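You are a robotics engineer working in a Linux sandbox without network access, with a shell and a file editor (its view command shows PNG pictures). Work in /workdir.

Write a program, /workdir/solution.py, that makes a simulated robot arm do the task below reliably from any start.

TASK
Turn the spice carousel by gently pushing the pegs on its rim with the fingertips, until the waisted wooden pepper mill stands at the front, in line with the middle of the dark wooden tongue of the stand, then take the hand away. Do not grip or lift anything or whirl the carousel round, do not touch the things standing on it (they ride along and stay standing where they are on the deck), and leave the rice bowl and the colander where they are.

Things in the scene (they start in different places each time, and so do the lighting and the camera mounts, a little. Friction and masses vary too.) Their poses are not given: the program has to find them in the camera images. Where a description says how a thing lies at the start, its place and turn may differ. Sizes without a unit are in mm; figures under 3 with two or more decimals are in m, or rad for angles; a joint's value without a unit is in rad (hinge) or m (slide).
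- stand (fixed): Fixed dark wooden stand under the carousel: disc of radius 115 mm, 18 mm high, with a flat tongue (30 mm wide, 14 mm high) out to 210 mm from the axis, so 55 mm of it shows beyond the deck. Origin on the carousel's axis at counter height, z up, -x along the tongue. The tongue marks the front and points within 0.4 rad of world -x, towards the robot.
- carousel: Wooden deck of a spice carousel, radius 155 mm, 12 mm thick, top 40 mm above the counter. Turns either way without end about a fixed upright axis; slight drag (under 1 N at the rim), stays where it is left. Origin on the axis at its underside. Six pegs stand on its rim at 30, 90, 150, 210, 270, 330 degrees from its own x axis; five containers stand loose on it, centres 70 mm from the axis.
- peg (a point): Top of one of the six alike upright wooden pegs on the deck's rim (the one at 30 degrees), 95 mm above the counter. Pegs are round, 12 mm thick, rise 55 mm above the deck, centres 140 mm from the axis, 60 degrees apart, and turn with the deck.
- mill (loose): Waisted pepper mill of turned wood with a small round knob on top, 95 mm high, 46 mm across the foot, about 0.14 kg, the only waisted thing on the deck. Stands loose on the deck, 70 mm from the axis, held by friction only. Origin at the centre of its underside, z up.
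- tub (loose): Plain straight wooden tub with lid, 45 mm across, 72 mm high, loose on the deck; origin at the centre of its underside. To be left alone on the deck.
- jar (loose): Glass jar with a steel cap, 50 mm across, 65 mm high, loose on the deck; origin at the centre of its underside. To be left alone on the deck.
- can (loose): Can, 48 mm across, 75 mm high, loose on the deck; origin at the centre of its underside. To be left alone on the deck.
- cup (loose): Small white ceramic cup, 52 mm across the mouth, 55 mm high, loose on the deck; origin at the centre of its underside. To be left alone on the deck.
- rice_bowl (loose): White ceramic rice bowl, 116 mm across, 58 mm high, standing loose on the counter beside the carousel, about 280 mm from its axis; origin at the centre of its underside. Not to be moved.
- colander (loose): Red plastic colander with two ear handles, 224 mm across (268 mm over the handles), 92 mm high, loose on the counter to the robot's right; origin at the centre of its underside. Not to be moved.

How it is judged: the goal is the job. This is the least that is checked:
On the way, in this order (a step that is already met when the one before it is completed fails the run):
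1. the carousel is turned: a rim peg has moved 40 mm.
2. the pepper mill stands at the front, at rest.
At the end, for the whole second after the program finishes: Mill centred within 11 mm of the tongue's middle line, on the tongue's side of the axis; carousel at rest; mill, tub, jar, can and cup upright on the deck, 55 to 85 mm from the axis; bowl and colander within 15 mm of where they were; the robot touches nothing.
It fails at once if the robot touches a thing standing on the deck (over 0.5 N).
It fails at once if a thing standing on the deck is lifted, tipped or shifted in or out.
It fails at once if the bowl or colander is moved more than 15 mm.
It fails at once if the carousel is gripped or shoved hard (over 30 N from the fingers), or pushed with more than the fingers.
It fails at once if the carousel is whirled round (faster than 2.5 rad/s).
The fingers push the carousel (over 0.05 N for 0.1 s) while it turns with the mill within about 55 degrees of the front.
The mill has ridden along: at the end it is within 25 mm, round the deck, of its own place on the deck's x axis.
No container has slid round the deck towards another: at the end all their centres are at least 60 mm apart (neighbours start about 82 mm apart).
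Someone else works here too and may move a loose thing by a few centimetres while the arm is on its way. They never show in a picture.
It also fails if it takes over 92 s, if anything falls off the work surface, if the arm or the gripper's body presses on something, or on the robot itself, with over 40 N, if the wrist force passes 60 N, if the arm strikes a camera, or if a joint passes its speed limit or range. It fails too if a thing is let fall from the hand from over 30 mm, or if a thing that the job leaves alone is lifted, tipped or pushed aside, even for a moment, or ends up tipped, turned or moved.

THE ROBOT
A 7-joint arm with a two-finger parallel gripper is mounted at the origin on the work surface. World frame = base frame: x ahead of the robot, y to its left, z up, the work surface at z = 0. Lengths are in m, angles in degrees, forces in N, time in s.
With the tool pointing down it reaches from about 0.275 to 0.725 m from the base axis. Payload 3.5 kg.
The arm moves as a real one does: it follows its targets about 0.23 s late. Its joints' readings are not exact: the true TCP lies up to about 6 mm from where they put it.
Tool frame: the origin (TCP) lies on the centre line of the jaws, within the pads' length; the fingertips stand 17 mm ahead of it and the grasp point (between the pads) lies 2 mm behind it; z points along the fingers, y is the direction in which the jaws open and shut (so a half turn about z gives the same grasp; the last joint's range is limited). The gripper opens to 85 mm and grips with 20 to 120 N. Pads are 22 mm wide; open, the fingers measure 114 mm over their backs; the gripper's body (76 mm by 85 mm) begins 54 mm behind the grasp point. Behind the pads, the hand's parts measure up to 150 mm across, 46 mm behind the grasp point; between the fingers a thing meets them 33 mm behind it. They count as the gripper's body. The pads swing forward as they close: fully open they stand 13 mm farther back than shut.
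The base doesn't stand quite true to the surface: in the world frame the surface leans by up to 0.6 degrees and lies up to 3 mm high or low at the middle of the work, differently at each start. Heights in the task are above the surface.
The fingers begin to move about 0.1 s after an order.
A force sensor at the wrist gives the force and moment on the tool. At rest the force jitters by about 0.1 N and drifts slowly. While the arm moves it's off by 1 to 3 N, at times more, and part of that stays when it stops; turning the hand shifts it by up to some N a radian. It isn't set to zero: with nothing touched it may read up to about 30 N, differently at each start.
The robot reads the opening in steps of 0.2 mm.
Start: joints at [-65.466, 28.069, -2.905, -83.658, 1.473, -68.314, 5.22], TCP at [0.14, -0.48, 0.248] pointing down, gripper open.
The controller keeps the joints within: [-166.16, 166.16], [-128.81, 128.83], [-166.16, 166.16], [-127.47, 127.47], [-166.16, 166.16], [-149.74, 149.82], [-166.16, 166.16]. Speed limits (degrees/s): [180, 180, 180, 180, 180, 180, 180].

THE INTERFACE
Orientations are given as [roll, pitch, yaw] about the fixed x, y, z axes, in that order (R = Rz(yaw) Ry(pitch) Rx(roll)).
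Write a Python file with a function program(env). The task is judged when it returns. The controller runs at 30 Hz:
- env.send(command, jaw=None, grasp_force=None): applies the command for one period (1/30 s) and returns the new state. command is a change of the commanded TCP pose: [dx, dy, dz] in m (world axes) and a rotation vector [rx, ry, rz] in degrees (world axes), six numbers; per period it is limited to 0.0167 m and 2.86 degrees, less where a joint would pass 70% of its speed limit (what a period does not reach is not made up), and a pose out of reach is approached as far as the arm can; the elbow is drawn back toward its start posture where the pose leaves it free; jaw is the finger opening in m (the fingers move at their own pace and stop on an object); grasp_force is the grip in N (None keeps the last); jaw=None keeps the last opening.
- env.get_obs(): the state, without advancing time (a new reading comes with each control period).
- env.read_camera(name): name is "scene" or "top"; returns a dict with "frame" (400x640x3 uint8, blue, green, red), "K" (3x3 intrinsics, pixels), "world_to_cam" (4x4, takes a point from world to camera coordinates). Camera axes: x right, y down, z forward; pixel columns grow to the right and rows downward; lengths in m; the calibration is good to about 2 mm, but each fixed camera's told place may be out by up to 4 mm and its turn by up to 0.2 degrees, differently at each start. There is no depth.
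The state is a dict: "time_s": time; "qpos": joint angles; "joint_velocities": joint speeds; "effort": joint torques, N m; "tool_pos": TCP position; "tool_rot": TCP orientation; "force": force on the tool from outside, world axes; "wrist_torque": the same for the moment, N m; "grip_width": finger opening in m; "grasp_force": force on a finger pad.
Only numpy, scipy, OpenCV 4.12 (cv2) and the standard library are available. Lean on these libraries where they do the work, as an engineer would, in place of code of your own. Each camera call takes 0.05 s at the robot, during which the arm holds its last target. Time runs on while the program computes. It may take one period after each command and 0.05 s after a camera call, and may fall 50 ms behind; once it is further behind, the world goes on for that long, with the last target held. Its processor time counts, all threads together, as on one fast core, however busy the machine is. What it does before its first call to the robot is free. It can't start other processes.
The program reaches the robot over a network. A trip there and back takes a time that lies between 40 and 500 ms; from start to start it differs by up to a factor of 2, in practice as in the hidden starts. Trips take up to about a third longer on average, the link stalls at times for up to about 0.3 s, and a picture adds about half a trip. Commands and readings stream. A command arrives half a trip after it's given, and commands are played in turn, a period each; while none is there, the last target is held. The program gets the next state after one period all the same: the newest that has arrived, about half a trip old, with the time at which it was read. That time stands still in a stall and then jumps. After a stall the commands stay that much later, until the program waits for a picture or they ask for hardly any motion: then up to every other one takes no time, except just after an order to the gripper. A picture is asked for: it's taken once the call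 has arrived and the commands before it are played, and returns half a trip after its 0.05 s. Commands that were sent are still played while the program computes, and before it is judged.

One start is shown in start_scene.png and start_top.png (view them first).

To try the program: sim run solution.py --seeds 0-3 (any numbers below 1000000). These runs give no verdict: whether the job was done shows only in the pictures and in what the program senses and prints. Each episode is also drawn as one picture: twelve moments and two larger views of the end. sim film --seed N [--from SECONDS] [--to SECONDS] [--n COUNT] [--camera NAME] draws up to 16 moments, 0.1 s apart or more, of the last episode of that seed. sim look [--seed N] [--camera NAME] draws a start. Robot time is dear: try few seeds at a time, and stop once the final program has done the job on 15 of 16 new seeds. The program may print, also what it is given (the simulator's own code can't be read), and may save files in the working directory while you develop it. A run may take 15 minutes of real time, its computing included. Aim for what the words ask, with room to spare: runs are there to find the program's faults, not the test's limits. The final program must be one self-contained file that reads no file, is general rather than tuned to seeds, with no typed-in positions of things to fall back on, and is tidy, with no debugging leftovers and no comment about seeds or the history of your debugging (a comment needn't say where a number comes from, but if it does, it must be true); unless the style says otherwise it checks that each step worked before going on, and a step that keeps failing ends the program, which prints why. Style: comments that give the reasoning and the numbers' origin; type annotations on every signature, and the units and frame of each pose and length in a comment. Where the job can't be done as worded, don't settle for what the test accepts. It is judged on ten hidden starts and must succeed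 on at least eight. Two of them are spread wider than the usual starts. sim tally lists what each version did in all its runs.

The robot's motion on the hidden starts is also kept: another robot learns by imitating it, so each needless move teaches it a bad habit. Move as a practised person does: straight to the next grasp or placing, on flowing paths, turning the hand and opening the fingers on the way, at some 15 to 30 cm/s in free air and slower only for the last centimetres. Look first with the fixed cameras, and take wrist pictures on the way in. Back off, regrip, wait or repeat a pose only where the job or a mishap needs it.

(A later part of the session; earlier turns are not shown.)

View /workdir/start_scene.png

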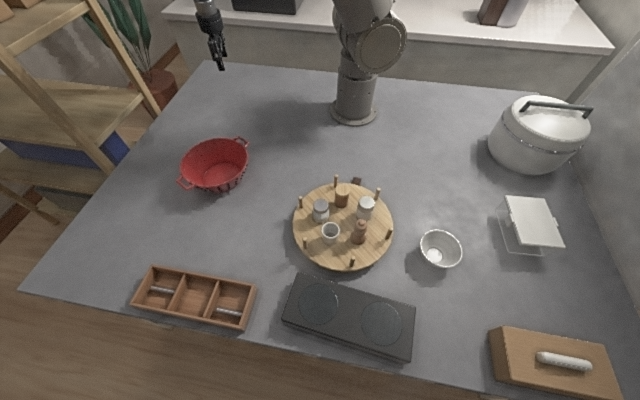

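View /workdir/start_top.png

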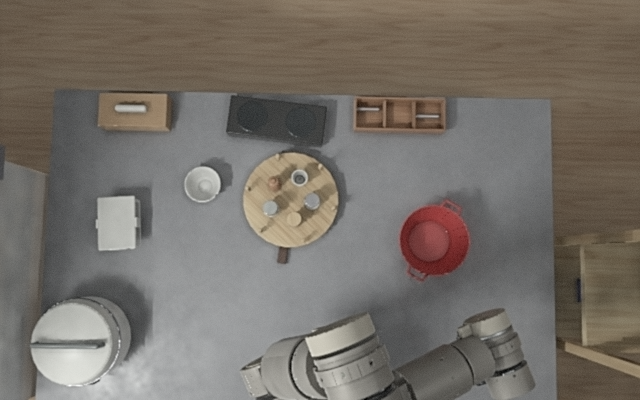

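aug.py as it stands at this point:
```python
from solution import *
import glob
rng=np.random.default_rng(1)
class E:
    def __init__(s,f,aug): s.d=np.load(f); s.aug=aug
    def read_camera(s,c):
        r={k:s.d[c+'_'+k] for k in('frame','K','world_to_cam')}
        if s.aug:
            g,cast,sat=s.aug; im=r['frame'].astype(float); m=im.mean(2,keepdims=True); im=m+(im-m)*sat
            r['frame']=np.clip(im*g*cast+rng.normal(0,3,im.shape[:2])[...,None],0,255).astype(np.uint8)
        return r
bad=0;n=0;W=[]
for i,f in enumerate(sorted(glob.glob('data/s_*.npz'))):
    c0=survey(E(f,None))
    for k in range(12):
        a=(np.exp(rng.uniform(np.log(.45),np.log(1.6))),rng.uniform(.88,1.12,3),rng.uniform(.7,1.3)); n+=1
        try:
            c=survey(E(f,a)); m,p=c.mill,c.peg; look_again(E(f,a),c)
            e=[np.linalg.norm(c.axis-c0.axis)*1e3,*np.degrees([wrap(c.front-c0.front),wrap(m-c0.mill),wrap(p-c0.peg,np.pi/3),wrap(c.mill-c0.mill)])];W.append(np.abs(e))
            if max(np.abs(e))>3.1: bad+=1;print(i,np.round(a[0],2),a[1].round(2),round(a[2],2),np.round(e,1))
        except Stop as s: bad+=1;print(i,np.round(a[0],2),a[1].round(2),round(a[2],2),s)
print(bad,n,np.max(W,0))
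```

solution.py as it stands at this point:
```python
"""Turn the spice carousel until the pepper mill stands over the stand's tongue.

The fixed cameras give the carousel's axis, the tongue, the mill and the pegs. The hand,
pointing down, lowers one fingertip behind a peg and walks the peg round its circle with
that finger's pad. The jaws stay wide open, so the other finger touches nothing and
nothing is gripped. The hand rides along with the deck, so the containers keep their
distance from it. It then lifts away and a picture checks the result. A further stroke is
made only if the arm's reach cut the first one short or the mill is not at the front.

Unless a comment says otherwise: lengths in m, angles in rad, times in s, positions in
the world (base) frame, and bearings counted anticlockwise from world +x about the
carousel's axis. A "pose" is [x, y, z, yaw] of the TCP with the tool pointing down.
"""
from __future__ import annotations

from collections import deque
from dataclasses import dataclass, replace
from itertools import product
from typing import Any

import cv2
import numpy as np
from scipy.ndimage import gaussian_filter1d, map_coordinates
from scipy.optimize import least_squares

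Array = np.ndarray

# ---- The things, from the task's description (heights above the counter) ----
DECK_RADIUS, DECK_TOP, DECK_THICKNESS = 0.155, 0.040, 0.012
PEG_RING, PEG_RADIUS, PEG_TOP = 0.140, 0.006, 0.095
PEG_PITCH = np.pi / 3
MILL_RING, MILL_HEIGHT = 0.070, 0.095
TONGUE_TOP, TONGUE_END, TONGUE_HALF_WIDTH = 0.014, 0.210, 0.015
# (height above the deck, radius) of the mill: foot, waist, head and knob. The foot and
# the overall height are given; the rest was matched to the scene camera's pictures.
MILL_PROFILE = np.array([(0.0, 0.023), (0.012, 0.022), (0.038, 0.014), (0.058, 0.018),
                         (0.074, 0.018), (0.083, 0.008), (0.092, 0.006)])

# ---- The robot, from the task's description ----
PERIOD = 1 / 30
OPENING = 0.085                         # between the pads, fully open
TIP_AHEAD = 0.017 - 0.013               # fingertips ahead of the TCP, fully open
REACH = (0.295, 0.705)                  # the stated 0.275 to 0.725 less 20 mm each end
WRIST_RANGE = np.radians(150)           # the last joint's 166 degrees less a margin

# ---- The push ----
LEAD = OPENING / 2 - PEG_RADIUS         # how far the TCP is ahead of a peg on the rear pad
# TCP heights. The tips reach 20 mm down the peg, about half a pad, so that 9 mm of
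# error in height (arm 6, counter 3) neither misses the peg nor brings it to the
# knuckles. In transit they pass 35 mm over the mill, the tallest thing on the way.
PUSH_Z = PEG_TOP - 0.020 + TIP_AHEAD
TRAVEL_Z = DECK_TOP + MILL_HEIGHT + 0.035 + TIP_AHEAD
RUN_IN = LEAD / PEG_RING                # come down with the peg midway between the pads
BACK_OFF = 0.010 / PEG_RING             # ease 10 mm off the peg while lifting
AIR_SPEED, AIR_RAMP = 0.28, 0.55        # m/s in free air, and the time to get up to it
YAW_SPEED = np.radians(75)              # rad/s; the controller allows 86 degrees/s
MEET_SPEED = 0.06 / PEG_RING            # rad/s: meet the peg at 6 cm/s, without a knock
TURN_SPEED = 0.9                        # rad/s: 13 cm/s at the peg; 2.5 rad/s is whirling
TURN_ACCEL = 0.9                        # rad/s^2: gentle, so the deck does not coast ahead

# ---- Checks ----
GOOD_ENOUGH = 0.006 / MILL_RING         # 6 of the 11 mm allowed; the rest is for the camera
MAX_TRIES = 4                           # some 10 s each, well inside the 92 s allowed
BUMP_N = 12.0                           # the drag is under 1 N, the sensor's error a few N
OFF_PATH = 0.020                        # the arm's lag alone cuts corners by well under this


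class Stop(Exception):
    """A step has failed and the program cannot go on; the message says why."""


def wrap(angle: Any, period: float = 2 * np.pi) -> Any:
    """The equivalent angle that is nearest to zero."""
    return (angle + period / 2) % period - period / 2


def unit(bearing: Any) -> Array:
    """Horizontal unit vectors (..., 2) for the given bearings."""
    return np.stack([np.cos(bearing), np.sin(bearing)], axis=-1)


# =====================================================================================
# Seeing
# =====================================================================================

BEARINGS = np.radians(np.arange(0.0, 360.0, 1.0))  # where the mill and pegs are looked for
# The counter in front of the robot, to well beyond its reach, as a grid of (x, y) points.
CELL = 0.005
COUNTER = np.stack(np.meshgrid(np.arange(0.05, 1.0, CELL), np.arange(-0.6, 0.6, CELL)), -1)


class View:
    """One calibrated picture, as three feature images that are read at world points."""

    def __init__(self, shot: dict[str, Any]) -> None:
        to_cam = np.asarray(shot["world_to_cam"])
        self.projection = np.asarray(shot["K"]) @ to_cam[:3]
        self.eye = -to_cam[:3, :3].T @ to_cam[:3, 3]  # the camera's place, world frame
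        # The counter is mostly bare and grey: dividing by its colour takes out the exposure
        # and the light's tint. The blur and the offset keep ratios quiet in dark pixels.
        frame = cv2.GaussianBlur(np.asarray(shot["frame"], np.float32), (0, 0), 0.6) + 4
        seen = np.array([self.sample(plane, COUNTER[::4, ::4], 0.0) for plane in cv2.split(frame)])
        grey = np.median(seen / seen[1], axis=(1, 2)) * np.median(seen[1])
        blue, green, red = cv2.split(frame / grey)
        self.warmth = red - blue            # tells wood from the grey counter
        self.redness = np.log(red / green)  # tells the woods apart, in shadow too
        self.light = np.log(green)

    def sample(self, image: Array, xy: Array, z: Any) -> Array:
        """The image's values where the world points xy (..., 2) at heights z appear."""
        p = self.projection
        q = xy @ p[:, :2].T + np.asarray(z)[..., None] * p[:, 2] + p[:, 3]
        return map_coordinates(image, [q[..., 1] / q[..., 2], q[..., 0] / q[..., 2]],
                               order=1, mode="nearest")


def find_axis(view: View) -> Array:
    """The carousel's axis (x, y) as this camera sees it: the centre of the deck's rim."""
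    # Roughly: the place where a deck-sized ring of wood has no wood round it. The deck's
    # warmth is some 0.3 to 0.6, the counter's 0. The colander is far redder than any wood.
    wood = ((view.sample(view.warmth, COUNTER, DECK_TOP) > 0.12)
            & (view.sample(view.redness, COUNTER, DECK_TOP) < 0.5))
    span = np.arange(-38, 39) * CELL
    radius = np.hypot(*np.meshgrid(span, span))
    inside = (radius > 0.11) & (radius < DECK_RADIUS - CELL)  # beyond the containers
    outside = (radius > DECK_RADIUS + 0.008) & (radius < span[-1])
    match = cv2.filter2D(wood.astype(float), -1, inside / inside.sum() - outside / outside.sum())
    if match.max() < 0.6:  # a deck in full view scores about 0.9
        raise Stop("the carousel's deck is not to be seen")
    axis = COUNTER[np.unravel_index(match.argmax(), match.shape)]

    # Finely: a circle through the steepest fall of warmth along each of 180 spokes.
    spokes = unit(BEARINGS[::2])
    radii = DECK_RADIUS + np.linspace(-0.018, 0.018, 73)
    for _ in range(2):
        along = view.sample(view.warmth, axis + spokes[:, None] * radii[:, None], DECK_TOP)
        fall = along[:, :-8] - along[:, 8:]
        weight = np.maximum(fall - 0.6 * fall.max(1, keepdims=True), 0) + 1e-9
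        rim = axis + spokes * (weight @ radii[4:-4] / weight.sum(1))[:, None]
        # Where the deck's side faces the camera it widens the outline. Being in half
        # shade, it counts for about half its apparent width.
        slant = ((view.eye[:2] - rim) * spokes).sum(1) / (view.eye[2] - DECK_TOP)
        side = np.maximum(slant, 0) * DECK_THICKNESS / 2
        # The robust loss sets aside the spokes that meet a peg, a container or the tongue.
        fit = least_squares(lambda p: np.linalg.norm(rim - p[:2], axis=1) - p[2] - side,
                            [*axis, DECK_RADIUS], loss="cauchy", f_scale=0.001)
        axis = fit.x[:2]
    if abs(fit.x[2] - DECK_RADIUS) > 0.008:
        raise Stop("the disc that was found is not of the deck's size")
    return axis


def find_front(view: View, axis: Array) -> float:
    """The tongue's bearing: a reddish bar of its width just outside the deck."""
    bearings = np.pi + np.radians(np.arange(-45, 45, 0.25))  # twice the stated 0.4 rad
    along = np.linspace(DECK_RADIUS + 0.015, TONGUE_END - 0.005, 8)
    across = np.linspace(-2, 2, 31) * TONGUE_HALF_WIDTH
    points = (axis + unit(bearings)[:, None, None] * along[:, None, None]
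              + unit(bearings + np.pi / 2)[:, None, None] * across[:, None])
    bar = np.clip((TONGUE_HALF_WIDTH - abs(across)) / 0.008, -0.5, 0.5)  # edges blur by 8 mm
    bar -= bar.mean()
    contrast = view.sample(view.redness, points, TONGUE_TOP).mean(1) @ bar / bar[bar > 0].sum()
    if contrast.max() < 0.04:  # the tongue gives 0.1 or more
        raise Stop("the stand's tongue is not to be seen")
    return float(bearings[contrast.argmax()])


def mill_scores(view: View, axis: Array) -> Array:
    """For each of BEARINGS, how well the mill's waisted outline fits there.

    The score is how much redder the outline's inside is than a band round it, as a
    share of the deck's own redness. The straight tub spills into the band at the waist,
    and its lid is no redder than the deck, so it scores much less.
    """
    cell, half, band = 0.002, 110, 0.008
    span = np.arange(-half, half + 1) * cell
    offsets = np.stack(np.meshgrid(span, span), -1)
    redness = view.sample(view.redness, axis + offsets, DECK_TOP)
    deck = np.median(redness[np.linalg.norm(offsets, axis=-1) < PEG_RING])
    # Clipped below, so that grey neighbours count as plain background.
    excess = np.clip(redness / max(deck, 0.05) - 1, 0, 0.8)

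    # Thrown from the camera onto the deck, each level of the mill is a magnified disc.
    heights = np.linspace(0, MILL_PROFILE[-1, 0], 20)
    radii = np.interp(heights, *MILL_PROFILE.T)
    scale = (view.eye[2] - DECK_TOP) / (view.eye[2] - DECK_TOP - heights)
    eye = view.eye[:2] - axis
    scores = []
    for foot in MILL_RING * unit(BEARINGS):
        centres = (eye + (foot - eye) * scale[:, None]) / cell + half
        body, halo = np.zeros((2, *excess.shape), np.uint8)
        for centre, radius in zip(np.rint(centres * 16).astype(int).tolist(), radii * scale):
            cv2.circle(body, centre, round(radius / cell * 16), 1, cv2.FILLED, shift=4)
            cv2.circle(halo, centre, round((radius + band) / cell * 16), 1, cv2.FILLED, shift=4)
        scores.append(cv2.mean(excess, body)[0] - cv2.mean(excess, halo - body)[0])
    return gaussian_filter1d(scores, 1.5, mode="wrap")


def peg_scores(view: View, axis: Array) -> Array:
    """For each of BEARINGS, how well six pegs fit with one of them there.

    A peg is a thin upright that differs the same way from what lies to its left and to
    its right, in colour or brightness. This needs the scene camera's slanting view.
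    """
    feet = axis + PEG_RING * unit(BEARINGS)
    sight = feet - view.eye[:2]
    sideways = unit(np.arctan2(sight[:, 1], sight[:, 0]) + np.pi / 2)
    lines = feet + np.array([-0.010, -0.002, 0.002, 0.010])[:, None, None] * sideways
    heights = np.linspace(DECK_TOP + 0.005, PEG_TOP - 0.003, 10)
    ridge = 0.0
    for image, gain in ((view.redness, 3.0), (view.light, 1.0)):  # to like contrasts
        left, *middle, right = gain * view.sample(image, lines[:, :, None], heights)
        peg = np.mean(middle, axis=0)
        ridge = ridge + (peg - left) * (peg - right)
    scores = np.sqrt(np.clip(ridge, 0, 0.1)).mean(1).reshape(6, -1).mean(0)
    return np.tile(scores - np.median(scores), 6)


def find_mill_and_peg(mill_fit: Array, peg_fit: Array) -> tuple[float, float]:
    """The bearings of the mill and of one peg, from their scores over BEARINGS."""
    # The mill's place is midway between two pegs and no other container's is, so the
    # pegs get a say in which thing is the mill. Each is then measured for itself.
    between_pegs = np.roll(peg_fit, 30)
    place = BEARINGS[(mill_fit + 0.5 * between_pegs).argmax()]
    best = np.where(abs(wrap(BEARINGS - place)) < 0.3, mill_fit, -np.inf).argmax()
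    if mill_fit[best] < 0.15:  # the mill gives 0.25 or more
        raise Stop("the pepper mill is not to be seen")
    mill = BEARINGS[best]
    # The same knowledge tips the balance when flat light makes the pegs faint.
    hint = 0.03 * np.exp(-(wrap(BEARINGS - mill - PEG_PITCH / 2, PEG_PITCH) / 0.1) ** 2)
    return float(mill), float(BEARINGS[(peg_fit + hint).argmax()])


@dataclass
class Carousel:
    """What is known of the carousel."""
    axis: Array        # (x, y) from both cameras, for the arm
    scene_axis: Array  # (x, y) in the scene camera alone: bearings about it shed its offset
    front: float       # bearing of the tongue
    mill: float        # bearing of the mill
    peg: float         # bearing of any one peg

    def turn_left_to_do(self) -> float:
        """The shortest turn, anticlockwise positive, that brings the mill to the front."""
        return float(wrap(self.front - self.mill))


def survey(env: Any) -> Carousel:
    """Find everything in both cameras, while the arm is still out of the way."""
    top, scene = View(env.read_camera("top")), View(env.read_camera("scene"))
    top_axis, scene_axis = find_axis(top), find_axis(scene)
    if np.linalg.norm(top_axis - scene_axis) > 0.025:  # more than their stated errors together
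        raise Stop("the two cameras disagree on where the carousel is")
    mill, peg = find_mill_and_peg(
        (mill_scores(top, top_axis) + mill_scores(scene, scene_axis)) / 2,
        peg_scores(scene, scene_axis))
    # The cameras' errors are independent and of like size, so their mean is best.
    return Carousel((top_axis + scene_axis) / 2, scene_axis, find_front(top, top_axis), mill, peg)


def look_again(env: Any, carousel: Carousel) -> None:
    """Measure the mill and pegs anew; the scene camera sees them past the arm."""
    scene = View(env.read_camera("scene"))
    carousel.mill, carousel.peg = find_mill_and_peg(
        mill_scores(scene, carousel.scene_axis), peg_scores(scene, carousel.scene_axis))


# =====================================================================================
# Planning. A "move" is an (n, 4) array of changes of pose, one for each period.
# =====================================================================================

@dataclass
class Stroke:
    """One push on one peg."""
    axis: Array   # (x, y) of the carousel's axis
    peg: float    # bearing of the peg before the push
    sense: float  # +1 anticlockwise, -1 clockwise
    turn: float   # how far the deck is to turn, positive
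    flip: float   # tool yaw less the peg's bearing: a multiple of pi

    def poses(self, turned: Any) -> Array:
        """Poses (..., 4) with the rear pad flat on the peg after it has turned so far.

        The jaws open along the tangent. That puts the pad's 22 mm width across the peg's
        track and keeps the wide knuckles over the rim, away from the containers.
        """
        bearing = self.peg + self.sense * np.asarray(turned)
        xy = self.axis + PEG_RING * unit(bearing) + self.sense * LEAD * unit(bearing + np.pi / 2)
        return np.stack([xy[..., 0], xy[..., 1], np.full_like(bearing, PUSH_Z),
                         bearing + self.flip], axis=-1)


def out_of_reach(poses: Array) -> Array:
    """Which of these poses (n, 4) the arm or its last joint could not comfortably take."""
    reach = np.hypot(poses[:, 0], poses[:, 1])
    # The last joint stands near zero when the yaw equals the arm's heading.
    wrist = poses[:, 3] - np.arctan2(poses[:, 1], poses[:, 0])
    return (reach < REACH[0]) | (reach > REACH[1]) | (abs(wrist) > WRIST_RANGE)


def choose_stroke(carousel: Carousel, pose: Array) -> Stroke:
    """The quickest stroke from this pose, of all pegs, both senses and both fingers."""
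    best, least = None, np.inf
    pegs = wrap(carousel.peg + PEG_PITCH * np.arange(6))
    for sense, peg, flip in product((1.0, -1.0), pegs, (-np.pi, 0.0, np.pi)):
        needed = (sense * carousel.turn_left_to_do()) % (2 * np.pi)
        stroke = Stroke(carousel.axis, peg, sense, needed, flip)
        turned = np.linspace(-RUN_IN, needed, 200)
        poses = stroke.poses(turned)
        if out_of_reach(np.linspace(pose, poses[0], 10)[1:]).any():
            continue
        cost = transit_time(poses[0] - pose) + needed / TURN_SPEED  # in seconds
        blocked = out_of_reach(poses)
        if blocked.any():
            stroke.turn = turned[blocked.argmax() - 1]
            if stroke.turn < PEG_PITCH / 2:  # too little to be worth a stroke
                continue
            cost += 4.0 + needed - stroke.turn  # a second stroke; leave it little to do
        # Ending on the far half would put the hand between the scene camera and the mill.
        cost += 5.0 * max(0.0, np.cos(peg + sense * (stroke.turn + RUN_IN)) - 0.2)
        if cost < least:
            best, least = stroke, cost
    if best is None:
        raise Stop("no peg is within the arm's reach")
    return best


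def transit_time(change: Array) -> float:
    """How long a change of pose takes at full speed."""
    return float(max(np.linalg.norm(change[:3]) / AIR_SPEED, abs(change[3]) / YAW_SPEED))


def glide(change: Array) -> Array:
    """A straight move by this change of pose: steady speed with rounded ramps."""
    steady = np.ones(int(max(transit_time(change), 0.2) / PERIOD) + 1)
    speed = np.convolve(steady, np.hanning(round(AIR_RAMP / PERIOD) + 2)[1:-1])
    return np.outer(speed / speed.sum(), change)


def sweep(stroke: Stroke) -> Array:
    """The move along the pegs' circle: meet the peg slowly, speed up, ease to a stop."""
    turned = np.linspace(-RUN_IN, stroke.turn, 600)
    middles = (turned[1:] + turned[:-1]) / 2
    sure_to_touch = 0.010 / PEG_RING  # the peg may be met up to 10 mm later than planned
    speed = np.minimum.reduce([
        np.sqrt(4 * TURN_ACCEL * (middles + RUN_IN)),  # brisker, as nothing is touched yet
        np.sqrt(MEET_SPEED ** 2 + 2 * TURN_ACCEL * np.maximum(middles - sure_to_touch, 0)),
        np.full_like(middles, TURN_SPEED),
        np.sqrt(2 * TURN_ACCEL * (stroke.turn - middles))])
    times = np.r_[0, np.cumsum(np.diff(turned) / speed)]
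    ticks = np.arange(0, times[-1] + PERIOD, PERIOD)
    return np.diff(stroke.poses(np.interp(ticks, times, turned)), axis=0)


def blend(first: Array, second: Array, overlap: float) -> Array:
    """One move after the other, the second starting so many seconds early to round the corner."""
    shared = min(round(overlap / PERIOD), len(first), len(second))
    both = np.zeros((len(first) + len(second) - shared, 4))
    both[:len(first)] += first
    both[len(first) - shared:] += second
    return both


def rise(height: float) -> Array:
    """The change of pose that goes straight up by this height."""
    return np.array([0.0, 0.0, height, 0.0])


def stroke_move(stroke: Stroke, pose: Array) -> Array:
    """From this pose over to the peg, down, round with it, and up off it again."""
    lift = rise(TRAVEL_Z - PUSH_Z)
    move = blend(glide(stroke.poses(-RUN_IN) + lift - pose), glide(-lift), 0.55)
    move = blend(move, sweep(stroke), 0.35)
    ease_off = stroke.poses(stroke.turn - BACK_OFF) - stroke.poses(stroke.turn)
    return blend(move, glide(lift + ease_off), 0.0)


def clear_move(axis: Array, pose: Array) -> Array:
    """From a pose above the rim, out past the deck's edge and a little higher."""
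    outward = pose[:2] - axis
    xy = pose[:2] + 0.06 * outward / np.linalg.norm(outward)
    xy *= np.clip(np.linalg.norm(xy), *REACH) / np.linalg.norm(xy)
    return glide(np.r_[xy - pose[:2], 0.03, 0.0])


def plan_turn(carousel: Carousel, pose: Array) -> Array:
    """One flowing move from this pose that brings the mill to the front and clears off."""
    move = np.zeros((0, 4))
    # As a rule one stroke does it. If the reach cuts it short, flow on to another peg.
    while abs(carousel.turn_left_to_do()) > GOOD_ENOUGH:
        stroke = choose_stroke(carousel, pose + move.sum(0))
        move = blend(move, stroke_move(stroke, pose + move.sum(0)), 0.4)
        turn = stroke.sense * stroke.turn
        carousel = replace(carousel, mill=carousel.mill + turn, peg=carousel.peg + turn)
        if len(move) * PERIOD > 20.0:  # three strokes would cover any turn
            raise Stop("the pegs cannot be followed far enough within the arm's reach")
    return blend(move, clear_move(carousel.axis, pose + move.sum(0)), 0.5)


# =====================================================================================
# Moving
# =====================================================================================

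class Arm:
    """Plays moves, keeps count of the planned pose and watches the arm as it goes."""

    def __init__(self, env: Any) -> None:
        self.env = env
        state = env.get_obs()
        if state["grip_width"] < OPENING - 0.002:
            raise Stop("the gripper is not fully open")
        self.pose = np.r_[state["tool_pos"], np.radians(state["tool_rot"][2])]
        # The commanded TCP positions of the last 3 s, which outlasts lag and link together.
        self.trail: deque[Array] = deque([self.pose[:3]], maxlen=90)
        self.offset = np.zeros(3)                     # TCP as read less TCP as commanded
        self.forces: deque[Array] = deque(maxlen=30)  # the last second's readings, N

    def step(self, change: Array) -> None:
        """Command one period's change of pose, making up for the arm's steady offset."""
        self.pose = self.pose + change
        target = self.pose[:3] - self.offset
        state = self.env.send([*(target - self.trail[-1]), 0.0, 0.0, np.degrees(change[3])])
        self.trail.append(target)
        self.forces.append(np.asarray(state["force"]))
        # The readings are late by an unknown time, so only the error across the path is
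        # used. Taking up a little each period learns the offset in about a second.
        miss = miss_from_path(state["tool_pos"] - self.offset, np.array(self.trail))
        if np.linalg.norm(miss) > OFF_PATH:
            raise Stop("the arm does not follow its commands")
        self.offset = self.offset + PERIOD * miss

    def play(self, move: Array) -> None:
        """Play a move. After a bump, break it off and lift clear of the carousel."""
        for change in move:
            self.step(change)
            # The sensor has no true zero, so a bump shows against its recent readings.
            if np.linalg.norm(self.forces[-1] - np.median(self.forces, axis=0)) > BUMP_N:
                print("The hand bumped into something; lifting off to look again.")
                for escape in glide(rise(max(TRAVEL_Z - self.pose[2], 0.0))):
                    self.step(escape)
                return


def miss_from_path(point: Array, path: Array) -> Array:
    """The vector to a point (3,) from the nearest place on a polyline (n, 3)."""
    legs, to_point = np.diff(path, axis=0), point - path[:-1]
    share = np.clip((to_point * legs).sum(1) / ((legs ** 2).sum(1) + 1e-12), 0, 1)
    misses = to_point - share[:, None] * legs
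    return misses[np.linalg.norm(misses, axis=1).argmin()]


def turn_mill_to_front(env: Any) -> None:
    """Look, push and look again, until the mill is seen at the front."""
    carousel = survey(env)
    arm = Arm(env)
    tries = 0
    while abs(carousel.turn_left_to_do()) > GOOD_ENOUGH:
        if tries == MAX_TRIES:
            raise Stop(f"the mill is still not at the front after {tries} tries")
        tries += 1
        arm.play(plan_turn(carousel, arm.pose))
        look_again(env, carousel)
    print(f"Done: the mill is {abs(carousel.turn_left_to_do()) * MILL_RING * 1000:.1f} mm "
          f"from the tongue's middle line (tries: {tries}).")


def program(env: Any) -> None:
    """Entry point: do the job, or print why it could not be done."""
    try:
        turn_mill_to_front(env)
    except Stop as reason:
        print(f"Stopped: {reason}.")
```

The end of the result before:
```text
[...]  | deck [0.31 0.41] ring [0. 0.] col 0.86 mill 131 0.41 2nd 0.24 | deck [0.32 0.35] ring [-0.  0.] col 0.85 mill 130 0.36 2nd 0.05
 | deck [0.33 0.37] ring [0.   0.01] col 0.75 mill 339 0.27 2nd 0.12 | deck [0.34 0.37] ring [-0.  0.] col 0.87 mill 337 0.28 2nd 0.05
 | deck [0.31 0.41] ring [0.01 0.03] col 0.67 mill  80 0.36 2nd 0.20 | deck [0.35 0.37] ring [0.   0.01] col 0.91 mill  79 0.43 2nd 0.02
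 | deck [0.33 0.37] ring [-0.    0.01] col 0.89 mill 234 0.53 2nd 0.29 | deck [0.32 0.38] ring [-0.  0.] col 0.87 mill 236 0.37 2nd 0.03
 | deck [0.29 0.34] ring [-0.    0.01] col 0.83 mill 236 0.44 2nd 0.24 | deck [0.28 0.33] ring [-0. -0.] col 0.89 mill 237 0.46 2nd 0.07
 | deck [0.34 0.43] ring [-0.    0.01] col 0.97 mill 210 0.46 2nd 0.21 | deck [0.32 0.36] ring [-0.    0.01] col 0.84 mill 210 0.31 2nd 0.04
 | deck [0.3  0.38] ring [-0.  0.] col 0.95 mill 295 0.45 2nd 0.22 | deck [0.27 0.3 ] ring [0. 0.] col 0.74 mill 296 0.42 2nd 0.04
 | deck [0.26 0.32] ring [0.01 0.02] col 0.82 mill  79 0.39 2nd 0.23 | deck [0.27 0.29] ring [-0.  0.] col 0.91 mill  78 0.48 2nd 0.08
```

```bash
cd /workdir; python3 - <<'E'
s=open('solution.py').read()
def rep(a,b):
    global s
    assert s.count(a)==1,a
    s=s.replace(a,b)
rep("warmth is some 0.3 to 0.6,","warmth is some 0.2 to 0.5,")
rep("if mill_fit[best] < 0.15:  # the mill gives 0.25 or more","if mill_fit[best] < 0.12:  # the mill gives about 0.2 to 0.6")
rep("if contrast.max() < 0.04:  # the tongue gives 0.1 or more","if contrast.max() < 0.04:  # the tongue gives about 0.1 to 0.2")
rep('''        fit = least_squares(lambda p: np.linalg.norm(rim - p[:2], axis=1) - p[2] - side,
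                            [*axis, DECK_RADIUS], loss="cauchy", f_scale=0.001)
''','''        fit = least_squares(off_circle, [*axis, DECK_RADIUS], loss="cauchy", f_scale=0.001,
                            args=(rim - side[:, None] * spokes,))
''')
rep('''def find_axis(''','''def off_circle(circle: Array, points: Array) -> Array:
    """How far each of the points (n, 2) lies outside the circle [x, y, radius]."""
    return np.linalg.norm(points - circle[:2], axis=1) - circle[2]


def find_axis(''')
a=s.index("    # As a rule one stroke does it."); b=s.index("# =====================================================================================\n# Moving")
s=s[:a]+'''    # As a rule one stroke does it. If the reach cuts it short, flow on to another peg.
    for _ in range(MAX_STROKES):
        start = pose + move.sum(0)
        stroke = choose_stroke(carousel, start)
        move = blend(move, stroke_move(stroke, start), 0.4)
        turn = stroke.sense * stroke.turn
        carousel = replace(carousel, mill=carousel.mill + turn, peg=carousel.peg + turn)
        if abs(carousel.turn_to_go()) <= GOOD_ENOUGH:
            return blend(move, clear_move(carousel.axis, pose + move.sum(0)), 0.5)
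    raise Stop("the pegs cannot be followed far enough within the arm's reach")


'''+s[b:]
s=s.replace("turn_left_to_do","turn_to_go")
rep("BUMP_N = 12.0 ","MAX_STROKES = 4                         # in one try; two cover a half turn at 90 degrees each\nBUMP_N = 12.0 ")
rep("of the last 3 s, which outlasts","of the last 5 s, which outlasts"); rep("maxlen=90","maxlen=150")
rep('''    """From this pose over to the peg, down, round with it, and up off it again."""
''','''    """From this pose over to the peg, down, round with it, and up off it again.

    The overlaps round the corners, yet the hand is over the peg before the tips come
    down to its top. The lift does not overlap the sweep, so the push is seen through.
    """
''')
rep('''        """Command one period's change of pose, making up for the arm's steady offset."""
''','''        """Command one period's change of pose, making up for the arm's steady offset.

        The commands are relative, so any sag in the first reading would otherwise stay
        in every pose after it.
        """
''')
rep("# ---- The things, from the task's description (heights above the counter) ----","# ---- The things, from the task's description (m; tops are heights above the counter) ----")
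rep("# ---- The robot, from the task's description ----\nPERIOD = 1 / 30","# ---- The robot, from the task's description (m, rad, s) ----\nPERIOD = 1 / 30")
rep("# ---- The push ----","# ---- The push (m; a length divided by PEG_RING is the deck's turn in rad) ----")
rep("# the stated 0.275 to 0.725 less 20 mm each end","# from the base axis: 20 mm inside the stated limits")
rep("# 6 of the 11 mm allowed; the rest is for the camera","# rad: 6 of the 11 mm allowed, the rest for the camera")
rep("# the arm's lag alone cuts corners by well under this","# m; the arm's lag alone cuts corners by about 6 mm")
rep('''from a pose''','''from a pose''') if False else None
rep('"""From a pose above the rim, out past the deck\'s edge and a little higher."""','"""From a pose above the rim, 6 cm outward (past the deck\'s edge) and 3 cm higher."""')
open('solution.py','w').write(s)
E
python3 aug.py; python3 geo.py; python3 - <<'E'
import solution as S, numpy as np, glob, inspect
src=inspect.getsource(S.find_front).replace("return float(bearings[contrast.argmax()])","return contrast.max()"); exec(src,S.__dict__)
o=[]
for f in sorted(glob.glob('data/s_*.npz')):
    d=np.load(f); v=S.View({k:d['top_'+k] for k in('frame','K','world_to_cam')}); o.append(S.find_front(v,S.find_axis(v)))
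print(np.round(o,2))
E
cat solution.py; awk 'length>100' solution.py
```

```text
3 1.55 [1.05 1.01 1.09] 1.29 [ 1.8  0.3 15.  -1.  15. ]
1 192 [ 2.02785923  0.5        15.          1.         15.        ]
wide strokes cont otherpeg bodypeg rmin rmax T yawstep v err wrist turn
[ 0.     1.     0.015  0.048  0.018  0.312  0.5    5.333  1.545  0.248  0.    46.487 40.642]
[  0.      2.      0.022   0.048   0.018   0.496   0.705  12.3     2.499   0.28    0.    149.385 200.521]
[  0 298   2]
[ 1.     1.     0.015  0.048  0.018  0.295  0.5    4.033  0.819  0.248  0.    35.174  5.782]
[  1.      2.      0.022   0.048   0.018   0.5     0.705  12.4     2.499   0.28    0.046 149.014 198.766]
[  0 289  11]
[0.13 0.1  0.16 0.14 0.14 0.16 0.1  0.15 0.16 0.18 0.11 0.14 0.14 0.13
 0.13 0.11]
"""Turn the spice carousel until the pepper mill stands over the stand's tongue.

The fixed cameras give the carousel's axis, the tongue, the mill and the pegs. The hand,
pointing down, lowers one fingertip behind a peg and walks the peg round its circle with
that finger's pad. The jaws stay wide open, so the other finger touches nothing and
nothing is gripped. The hand rides along with the deck, so the containers keep their
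distance from it. It then lifts away and a picture checks the result. A further stroke is
made only if the arm's reach cut the first one short or the mill is not at the front.

Unless a comment says otherwise: lengths in m, angles in rad, times in s, positions in
the world (base) frame, and bearings counted anticlockwise from world +x about the
carousel's axis. A "pose" is [x, y, z, yaw] of the TCP with the tool pointing down.
"""
from __future__ import annotations

from collections import deque
from dataclasses import dataclass, replace
from itertools import product
from typing import Any

import cv2
import numpy as np
from scipy.ndimage import gaussian_filter1d, map_coordinates
from scipy.optimize import least_squares

Array = np.ndarray

# ---- The things, from the task's description (m; tops are heights above the counter) ----
DECK_RADIUS, DECK_TOP, DECK_THICKNESS = 0.155, 0.040, 0.012
PEG_RING, PEG_RADIUS, PEG_TOP = 0.140, 0.006, 0.095
PEG_PITCH = np.pi / 3
MILL_RING, MILL_HEIGHT = 0.070, 0.095
TONGUE_TOP, TONGUE_END, TONGUE_HALF_WIDTH = 0.014, 0.210, 0.015
# (height above the deck, radius) of the mill: foot, waist, head and knob. The foot and
# the overall height are given; the rest was matched to the scene camera's pictures.
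MILL_PROFILE = np.array([(0.0, 0.023), (0.012, 0.022), (0.038, 0.014), (0.058, 0.018),
                         (0.074, 0.018), (0.083, 0.008), (0.092, 0.006)])

# ---- The robot, from the task's description (m, rad, s) ----
PERIOD = 1 / 30
OPENING = 0.085                         # between the pads, fully open
TIP_AHEAD = 0.017 - 0.013               # fingertips ahead of the TCP, fully open
REACH = (0.295, 0.705)                  # from the base axis: 20 mm inside the stated limits
WRIST_RANGE = np.radians(150)           # the last joint's 166 degrees less a margin

# ---- The push (m; a length divided by PEG_RING is the deck's turn in rad) ----
LEAD = OPENING / 2 - PEG_RADIUS         # how far the TCP is ahead of a peg on the rear pad
# TCP heights. The tips reach 20 mm down the peg, about half a pad, so that 9 mm of
# error in height (arm 6, counter 3) neither misses the peg nor brings it to the
# knuckles. In transit they pass 35 mm over the mill, the tallest thing on the way.
PUSH_Z = PEG_TOP - 0.020 + TIP_AHEAD
TRAVEL_Z = DECK_TOP + MILL_HEIGHT + 0.035 + TIP_AHEAD
RUN_IN = LEAD / PEG_RING                # come down with the peg midway between the pads
BACK_OFF = 0.010 / PEG_RING             # ease 10 mm off the peg while lifting
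AIR_SPEED, AIR_RAMP = 0.28, 0.55        # m/s in free air, and the time to get up to it
YAW_SPEED = np.radians(75)              # rad/s; the controller allows 86 degrees/s
MEET_SPEED = 0.06 / PEG_RING            # rad/s: meet the peg at 6 cm/s, without a knock
TURN_SPEED = 0.9                        # rad/s: 13 cm/s at the peg; 2.5 rad/s is whirling
TURN_ACCEL = 0.9                        # rad/s^2: gentle, so the deck does not coast ahead

# ---- Checks ----
GOOD_ENOUGH = 0.006 / MILL_RING         # rad: 6 of the 11 mm allowed, the rest for the camera
MAX_TRIES = 4                           # some 10 s each, well inside the 92 s allowed
MAX_STROKES = 4                         # in one try; two cover a half turn at 90 degrees each
BUMP_N = 12.0                           # the drag is under 1 N, the sensor's error a few N
OFF_PATH = 0.020                        # m; the arm's lag alone cuts corners by about 6 mm


class Stop(Exception):
    """A step has failed and the program cannot go on; the message says why."""


def wrap(angle: Any, period: float = 2 * np.pi) -> Any:
    """The equivalent angle that is nearest to zero."""
    return (angle + period / 2) % period - period / 2


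def unit(bearing: Any) -> Array:
    """Horizontal unit vectors (..., 2) for the given bearings."""
    return np.stack([np.cos(bearing), np.sin(bearing)], axis=-1)


# =====================================================================================
# Seeing
# =====================================================================================

BEARINGS = np.radians(np.arange(0.0, 360.0, 1.0))  # where the mill and pegs are looked for
# The counter in front of the robot, to well beyond its reach, as a grid of (x, y) points.
CELL = 0.005
COUNTER = np.stack(np.meshgrid(np.arange(0.05, 1.0, CELL), np.arange(-0.6, 0.6, CELL)), -1)


class View:
    """One calibrated picture, as three feature images that are read at world points."""

    def __init__(self, shot: dict[str, Any]) -> None:
        to_cam = np.asarray(shot["world_to_cam"])
        self.projection = np.asarray(shot["K"]) @ to_cam[:3]
        self.eye = -to_cam[:3, :3].T @ to_cam[:3, 3]  # the camera's place, world frame
        # The counter is mostly bare and grey: dividing by its colour takes out the exposure
        # and the light's tint. The blur and the offset keep ratios quiet in dark pixels.
        frame = cv2.GaussianBlur(np.asarray(shot["frame"], np.float32), (0, 0), 0.6) + 4
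        seen = np.array([self.sample(plane, COUNTER[::4, ::4], 0.0) for plane in cv2.split(frame)])
        grey = np.median(seen / seen[1], axis=(1, 2)) * np.median(seen[1])
        blue, green, red = cv2.split(frame / grey)
        self.warmth = red - blue            # tells wood from the grey counter
        self.redness = np.log(red / green)  # tells the woods apart, in shadow too
        self.light = np.log(green)

    def sample(self, image: Array, xy: Array, z: Any) -> Array:
        """The image's values where the world points xy (..., 2) at heights z appear."""
        p = self.projection
        q = xy @ p[:, :2].T + np.asarray(z)[..., None] * p[:, 2] + p[:, 3]
        return map_coordinates(image, [q[..., 1] / q[..., 2], q[..., 0] / q[..., 2]],
                               order=1, mode="nearest")


def off_circle(circle: Array, points: Array) -> Array:
    """How far each of the points (n, 2) lies outside the circle [x, y, radius]."""
    return np.linalg.norm(points - circle[:2], axis=1) - circle[2]


def find_axis(view: View) -> Array:
    """The carousel's axis (x, y) as this camera sees it: the centre of the deck's rim."""
    # Roughly: the place where a deck-sized ring of wood has no wood round it. The deck's
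    # warmth is some 0.2 to 0.5, the counter's 0. The colander is far redder than any wood.
    wood = ((view.sample(view.warmth, COUNTER, DECK_TOP) > 0.12)
            & (view.sample(view.redness, COUNTER, DECK_TOP) < 0.5))
    span = np.arange(-38, 39) * CELL
    radius = np.hypot(*np.meshgrid(span, span))
    inside = (radius > 0.11) & (radius < DECK_RADIUS - CELL)  # beyond the containers
    outside = (radius > DECK_RADIUS + 0.008) & (radius < span[-1])
    match = cv2.filter2D(wood.astype(float), -1, inside / inside.sum() - outside / outside.sum())
    if match.max() < 0.6:  # a deck in full view scores about 0.9
        raise Stop("the carousel's deck is not to be seen")
    axis = COUNTER[np.unravel_index(match.argmax(), match.shape)]

    # Finely: a circle through the steepest fall of warmth along each of 180 spokes.
    spokes = unit(BEARINGS[::2])
    radii = DECK_RADIUS + np.linspace(-0.018, 0.018, 73)
    for _ in range(2):
        along = view.sample(view.warmth, axis + spokes[:, None] * radii[:, None], DECK_TOP)
        fall = along[:, :-8] - along[:, 8:]
        weight = np.maximum(fall - 0.6 * fall.max(1, keepdims=True), 0) + 1e-9
        rim = axis + spokes * (weight @ radii[4:-4] / weight.sum(1))[:, None]
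        # Where the deck's side faces the camera it widens the outline. Being in half
        # shade, it counts for about half its apparent width.
        slant = ((view.eye[:2] - rim) * spokes).sum(1) / (view.eye[2] - DECK_TOP)
        side = np.maximum(slant, 0) * DECK_THICKNESS / 2
        # The robust loss sets aside the spokes that meet a peg, a container or the tongue.
        fit = least_squares(off_circle, [*axis, DECK_RADIUS], loss="cauchy", f_scale=0.001,
                            args=(rim - side[:, None] * spokes,))
        axis = fit.x[:2]
    if abs(fit.x[2] - DECK_RADIUS) > 0.008:
        raise Stop("the disc that was found is not of the deck's size")
    return axis


def find_front(view: View, axis: Array) -> float:
    """The tongue's bearing: a reddish bar of its width just outside the deck."""
    bearings = np.pi + np.radians(np.arange(-45, 45, 0.25))  # twice the stated 0.4 rad
    along = np.linspace(DECK_RADIUS + 0.015, TONGUE_END - 0.005, 8)
    across = np.linspace(-2, 2, 31) * TONGUE_HALF_WIDTH
    points = (axis + unit(bearings)[:, None, None] * along[:, None, None]
              + unit(bearings + np.pi / 2)[:, None, None] * across[:, None])
    bar = np.clip((TONGUE_HALF_WIDTH - abs(across)) / 0.008, -0.5, 0.5)  # edges blur by 8 mm
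    bar -= bar.mean()
    contrast = view.sample(view.redness, points, TONGUE_TOP).mean(1) @ bar / bar[bar > 0].sum()
    if contrast.max() < 0.04:  # the tongue gives about 0.1 to 0.2
        raise Stop("the stand's tongue is not to be seen")
    return float(bearings[contrast.argmax()])


def mill_scores(view: View, axis: Array) -> Array:
    """For each of BEARINGS, how well the mill's waisted outline fits there.

    The score is how much redder the outline's inside is than a band round it, as a
    share of the deck's own redness. The straight tub spills into the band at the waist,
    and its lid is no redder than the deck, so it scores much less.
    """
    cell, half, band = 0.002, 110, 0.008
    span = np.arange(-half, half + 1) * cell
    offsets = np.stack(np.meshgrid(span, span), -1)
    redness = view.sample(view.redness, axis + offsets, DECK_TOP)
    deck = np.median(redness[np.linalg.norm(offsets, axis=-1) < PEG_RING])
    # Clipped below, so that grey neighbours count as plain background.
    excess = np.clip(redness / max(deck, 0.05) - 1, 0, 0.8)

    # Thrown from the camera onto the deck, each level of the mill is a magnified disc.
    heights = np.linspace(0, MILL_PROFILE[-1, 0], 20)
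    radii = np.interp(heights, *MILL_PROFILE.T)
    scale = (view.eye[2] - DECK_TOP) / (view.eye[2] - DECK_TOP - heights)
    eye = view.eye[:2] - axis
    scores = []
    for foot in MILL_RING * unit(BEARINGS):
        centres = (eye + (foot - eye) * scale[:, None]) / cell + half
        body, halo = np.zeros((2, *excess.shape), np.uint8)
        for centre, radius in zip(np.rint(centres * 16).astype(int).tolist(), radii * scale):
            cv2.circle(body, centre, round(radius / cell * 16), 1, cv2.FILLED, shift=4)
            cv2.circle(halo, centre, round((radius + band) / cell * 16), 1, cv2.FILLED, shift=4)
        scores.append(cv2.mean(excess, body)[0] - cv2.mean(excess, halo - body)[0])
    return gaussian_filter1d(scores, 1.5, mode="wrap")


def peg_scores(view: View, axis: Array) -> Array:
    """For each of BEARINGS, how well six pegs fit with one of them there.

    A peg is a thin upright that differs the same way from what lies to its left and to
    its right, in colour or brightness. This needs the scene camera's slanting view.
    """
    feet = axis + PEG_RING * unit(BEARINGS)
    sight = feet - view.eye[:2]
    sideways = unit(np.arctan2(sight[:, 1], sight[:, 0]) + np.pi / 2)
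    lines = feet + np.array([-0.010, -0.002, 0.002, 0.010])[:, None, None] * sideways
    heights = np.linspace(DECK_TOP + 0.005, PEG_TOP - 0.003, 10)
    ridge = 0.0
    for image, gain in ((view.redness, 3.0), (view.light, 1.0)):  # to like contrasts
        left, *middle, right = gain * view.sample(image, lines[:, :, None], heights)
        peg = np.mean(middle, axis=0)
        ridge = ridge + (peg - left) * (peg - right)
    scores = np.sqrt(np.clip(ridge, 0, 0.1)).mean(1).reshape(6, -1).mean(0)
    return np.tile(scores - np.median(scores), 6)


def find_mill_and_peg(mill_fit: Array, peg_fit: Array) -> tuple[float, float]:
    """The bearings of the mill and of one peg, from their scores over BEARINGS."""
    # The mill's place is midway between two pegs and no other container's is, so the
    # pegs get a say in which thing is the mill. Each is then measured for itself.
    between_pegs = np.roll(peg_fit, 30)
    place = BEARINGS[(mill_fit + 0.5 * between_pegs).argmax()]
    best = np.where(abs(wrap(BEARINGS - place)) < 0.3, mill_fit, -np.inf).argmax()
    if mill_fit[best] < 0.12:  # the mill gives about 0.2 to 0.6
        raise Stop("the pepper mill is not to be seen")
    mill = BEARINGS[best]
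    # The same knowledge tips the balance when flat light makes the pegs faint.
    hint = 0.03 * np.exp(-(wrap(BEARINGS - mill - PEG_PITCH / 2, PEG_PITCH) / 0.1) ** 2)
    return float(mill), float(BEARINGS[(peg_fit + hint).argmax()])


@dataclass
class Carousel:
    """What is known of the carousel."""
    axis: Array        # (x, y) from both cameras, for the arm
    scene_axis: Array  # (x, y) in the scene camera alone: bearings about it shed its offset
    front: float       # bearing of the tongue
    mill: float        # bearing of the mill
    peg: float         # bearing of any one peg

    def turn_to_go(self) -> float:
        """The shortest turn, anticlockwise positive, that brings the mill to the front."""
        return float(wrap(self.front - self.mill))


def survey(env: Any) -> Carousel:
    """Find everything in both cameras, while the arm is still out of the way."""
    top, scene = View(env.read_camera("top")), View(env.read_camera("scene"))
    top_axis, scene_axis = find_axis(top), find_axis(scene)
    if np.linalg.norm(top_axis - scene_axis) > 0.025:  # more than their stated errors together
        raise Stop("the two cameras disagree on where the carousel is")
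    mill, peg = find_mill_and_peg(
        (mill_scores(top, top_axis) + mill_scores(scene, scene_axis)) / 2,
        peg_scores(scene, scene_axis))
    # The cameras' errors are independent and of like size, so their mean is best.
    return Carousel((top_axis + scene_axis) / 2, scene_axis, find_front(top, top_axis), mill, peg)


def look_again(env: Any, carousel: Carousel) -> None:
    """Measure the mill and pegs anew; the scene camera sees them past the arm."""
    scene = View(env.read_camera("scene"))
    carousel.mill, carousel.peg = find_mill_and_peg(
        mill_scores(scene, carousel.scene_axis), peg_scores(scene, carousel.scene_axis))


# =====================================================================================
# Planning. A "move" is an (n, 4) array of changes of pose, one for each period.
# =====================================================================================

@dataclass
class Stroke:
    """One push on one peg."""
    axis: Array   # (x, y) of the carousel's axis
    peg: float    # bearing of the peg before the push
    sense: float  # +1 anticlockwise, -1 clockwise
    turn: float   # how far the deck is to turn, positive
    flip: float   # tool yaw less the peg's bearing: a multiple of pi

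    def poses(self, turned: Any) -> Array:
        """Poses (..., 4) with the rear pad flat on the peg after it has turned so far.

        The jaws open along the tangent. That puts the pad's 22 mm width across the peg's
        track and keeps the wide knuckles over the rim, away from the containers.
        """
        bearing = self.peg + self.sense * np.asarray(turned)
        xy = self.axis + PEG_RING * unit(bearing) + self.sense * LEAD * unit(bearing + np.pi / 2)
        return np.stack([xy[..., 0], xy[..., 1], np.full_like(bearing, PUSH_Z),
                         bearing + self.flip], axis=-1)


def out_of_reach(poses: Array) -> Array:
    """Which of these poses (n, 4) the arm or its last joint could not comfortably take."""
    reach = np.hypot(poses[:, 0], poses[:, 1])
    # The last joint stands near zero when the yaw equals the arm's heading.
    wrist = poses[:, 3] - np.arctan2(poses[:, 1], poses[:, 0])
    return (reach < REACH[0]) | (reach > REACH[1]) | (abs(wrist) > WRIST_RANGE)


def choose_stroke(carousel: Carousel, pose: Array) -> Stroke:
    """The quickest stroke from this pose, of all pegs, both senses and both fingers."""
    best, least = None, np.inf
    pegs = wrap(carousel.peg + PEG_PITCH * np.arange(6))
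    for sense, peg, flip in product((1.0, -1.0), pegs, (-np.pi, 0.0, np.pi)):
        needed = (sense * carousel.turn_to_go()) % (2 * np.pi)
        stroke = Stroke(carousel.axis, peg, sense, needed, flip)
        turned = np.linspace(-RUN_IN, needed, 200)
        poses = stroke.poses(turned)
        if out_of_reach(np.linspace(pose, poses[0], 10)[1:]).any():
            continue
        cost = transit_time(poses[0] - pose) + needed / TURN_SPEED  # in seconds
        blocked = out_of_reach(poses)
        if blocked.any():
            stroke.turn = turned[blocked.argmax() - 1]
            if stroke.turn < PEG_PITCH / 2:  # too little to be worth a stroke
                continue
            cost += 4.0 + needed - stroke.turn  # a second stroke; leave it little to do
        # Ending on the far half would put the hand between the scene camera and the mill.
        cost += 5.0 * max(0.0, np.cos(peg + sense * (stroke.turn + RUN_IN)) - 0.2)
        if cost < least:
            best, least = stroke, cost
    if best is None:
        raise Stop("no peg is within the arm's reach")
    return best


def transit_time(change: Array) -> float:
    """How long a change of pose takes at full speed."""
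    return float(max(np.linalg.norm(change[:3]) / AIR_SPEED, abs(change[3]) / YAW_SPEED))


def glide(change: Array) -> Array:
    """A straight move by this change of pose: steady speed with rounded ramps."""
    steady = np.ones(int(max(transit_time(change), 0.2) / PERIOD) + 1)
    speed = np.convolve(steady, np.hanning(round(AIR_RAMP / PERIOD) + 2)[1:-1])
    return np.outer(speed / speed.sum(), change)


def sweep(stroke: Stroke) -> Array:
    """The move along the pegs' circle: meet the peg slowly, speed up, ease to a stop."""
    turned = np.linspace(-RUN_IN, stroke.turn, 600)
    middles = (turned[1:] + turned[:-1]) / 2
    sure_to_touch = 0.010 / PEG_RING  # the peg may be met up to 10 mm later than planned
    speed = np.minimum.reduce([
        np.sqrt(4 * TURN_ACCEL * (middles + RUN_IN)),  # brisker, as nothing is touched yet
        np.sqrt(MEET_SPEED ** 2 + 2 * TURN_ACCEL * np.maximum(middles - sure_to_touch, 0)),
        np.full_like(middles, TURN_SPEED),
        np.sqrt(2 * TURN_ACCEL * (stroke.turn - middles))])
    times = np.r_[0, np.cumsum(np.diff(turned) / speed)]
    ticks = np.arange(0, times[-1] + PERIOD, PERIOD)
    return np.diff(stroke.poses(np.interp(ticks, times, turned)), axis=0)


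def blend(first: Array, second: Array, overlap: float) -> Array:
    """One move after the other, the second starting so many seconds early to round the corner."""
    shared = min(round(overlap / PERIOD), len(first), len(second))
    both = np.zeros((len(first) + len(second) - shared, 4))
    both[:len(first)] += first
    both[len(first) - shared:] += second
    return both


def rise(height: float) -> Array:
    """The change of pose that goes straight up by this height."""
    return np.array([0.0, 0.0, height, 0.0])


def stroke_move(stroke: Stroke, pose: Array) -> Array:
    """From this pose over to the peg, down, round with it, and up off it again.

    The overlaps round the corners, yet the hand is over the peg before the tips come
    down to its top. The lift does not overlap the sweep, so the push is seen through.
    """
    lift = rise(TRAVEL_Z - PUSH_Z)
    move = blend(glide(stroke.poses(-RUN_IN) + lift - pose), glide(-lift), 0.55)
    move = blend(move, sweep(stroke), 0.35)
    ease_off = stroke.poses(stroke.turn - BACK_OFF) - stroke.poses(stroke.turn)
    return blend(move, glide(lift + ease_off), 0.0)


def clear_move(axis: Array, pose: Array) -> Array:
    """From a pose above the rim, 6 cm outward (past the deck's edge) and 3 cm higher."""
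    outward = pose[:2] - axis
    xy = pose[:2] + 0.06 * outward / np.linalg.norm(outward)
    xy *= np.clip(np.linalg.norm(xy), *REACH) / np.linalg.norm(xy)
    return glide(np.r_[xy - pose[:2], 0.03, 0.0])


def plan_turn(carousel: Carousel, pose: Array) -> Array:
    """One flowing move from this pose that brings the mill to the front and clears off."""
    move = np.zeros((0, 4))
    # As a rule one stroke does it. If the reach cuts it short, flow on to another peg.
    for _ in range(MAX_STROKES):
        start = pose + move.sum(0)
        stroke = choose_stroke(carousel, start)
        move = blend(move, stroke_move(stroke, start), 0.4)
        turn = stroke.sense * stroke.turn
        carousel = replace(carousel, mill=carousel.mill + turn, peg=carousel.peg + turn)
        if abs(carousel.turn_to_go()) <= GOOD_ENOUGH:
            return blend(move, clear_move(carousel.axis, pose + move.sum(0)), 0.5)
    raise Stop("the pegs cannot be followed far enough within the arm's reach")


# =====================================================================================
# Moving
# =====================================================================================

class Arm:
    """Plays moves, keeps count of the planned pose and watches the arm as it goes."""

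    def __init__(self, env: Any) -> None:
        self.env = env
        state = env.get_obs()
        if state["grip_width"] < OPENING - 0.002:
            raise Stop("the gripper is not fully open")
        self.pose = np.r_[state["tool_pos"], np.radians(state["tool_rot"][2])]
        # The commanded TCP positions of the last 5 s, which outlasts lag and link together.
        self.trail: deque[Array] = deque([self.pose[:3]], maxlen=150)
        self.offset = np.zeros(3)                     # TCP as read less TCP as commanded
        self.forces: deque[Array] = deque(maxlen=30)  # the last second's readings, N

    def step(self, change: Array) -> None:
        """Command one period's change of pose, making up for the arm's steady offset.

        The commands are relative, so any sag in the first reading would otherwise stay
        in every pose after it.
        """
        self.pose = self.pose + change
        target = self.pose[:3] - self.offset
        state = self.env.send([*(target - self.trail[-1]), 0.0, 0.0, np.degrees(change[3])])
        self.trail.append(target)
        self.forces.append(np.asarray(state["force"]))
        # The readings are late by an unknown time, so only the error across the path is
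        # used. Taking up a little each period learns the offset in about a second.
        miss = miss_from_path(state["tool_pos"] - self.offset, np.array(self.trail))
        if np.linalg.norm(miss) > OFF_PATH:
            raise Stop("the arm does not follow its commands")
        self.offset = self.offset + PERIOD * miss

    def play(self, move: Array) -> None:
        """Play a move. After a bump, break it off and lift clear of the carousel."""
        for change in move:
            self.step(change)
            # The sensor has no true zero, so a bump shows against its recent readings.
            if np.linalg.norm(self.forces[-1] - np.median(self.forces, axis=0)) > BUMP_N:
                print("The hand bumped into something; lifting off to look again.")
                for escape in glide(rise(max(TRAVEL_Z - self.pose[2], 0.0))):
                    self.step(escape)
                return


def miss_from_path(point: Array, path: Array) -> Array:
    """The vector to a point (3,) from the nearest place on a polyline (n, 3)."""
    legs, to_point = np.diff(path, axis=0), point - path[:-1]
    share = np.clip((to_point * legs).sum(1) / ((legs ** 2).sum(1) + 1e-12), 0, 1)
    misses = to_point - share[:, None] * legs
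    return misses[np.linalg.norm(misses, axis=1).argmin()]


def turn_mill_to_front(env: Any) -> None:
    """Look, push and look again, until the mill is seen at the front."""
    carousel = survey(env)
    arm = Arm(env)
    tries = 0
    while abs(carousel.turn_to_go()) > GOOD_ENOUGH:
        if tries == MAX_TRIES:
            raise Stop(f"the mill is still not at the front after {tries} tries")
        tries += 1
        arm.play(plan_turn(carousel, arm.pose))
        look_again(env, carousel)
    print(f"Done: the mill is {abs(carousel.turn_to_go()) * MILL_RING * 1000:.1f} mm "
          f"from the tongue's middle line (tries: {tries}).")


def program(env: Any) -> None:
    """Entry point: do the job, or print why it could not be done."""
    try:
        turn_mill_to_front(env)
    except Stop as reason:
        print(f"Stopped: {reason}.")
```

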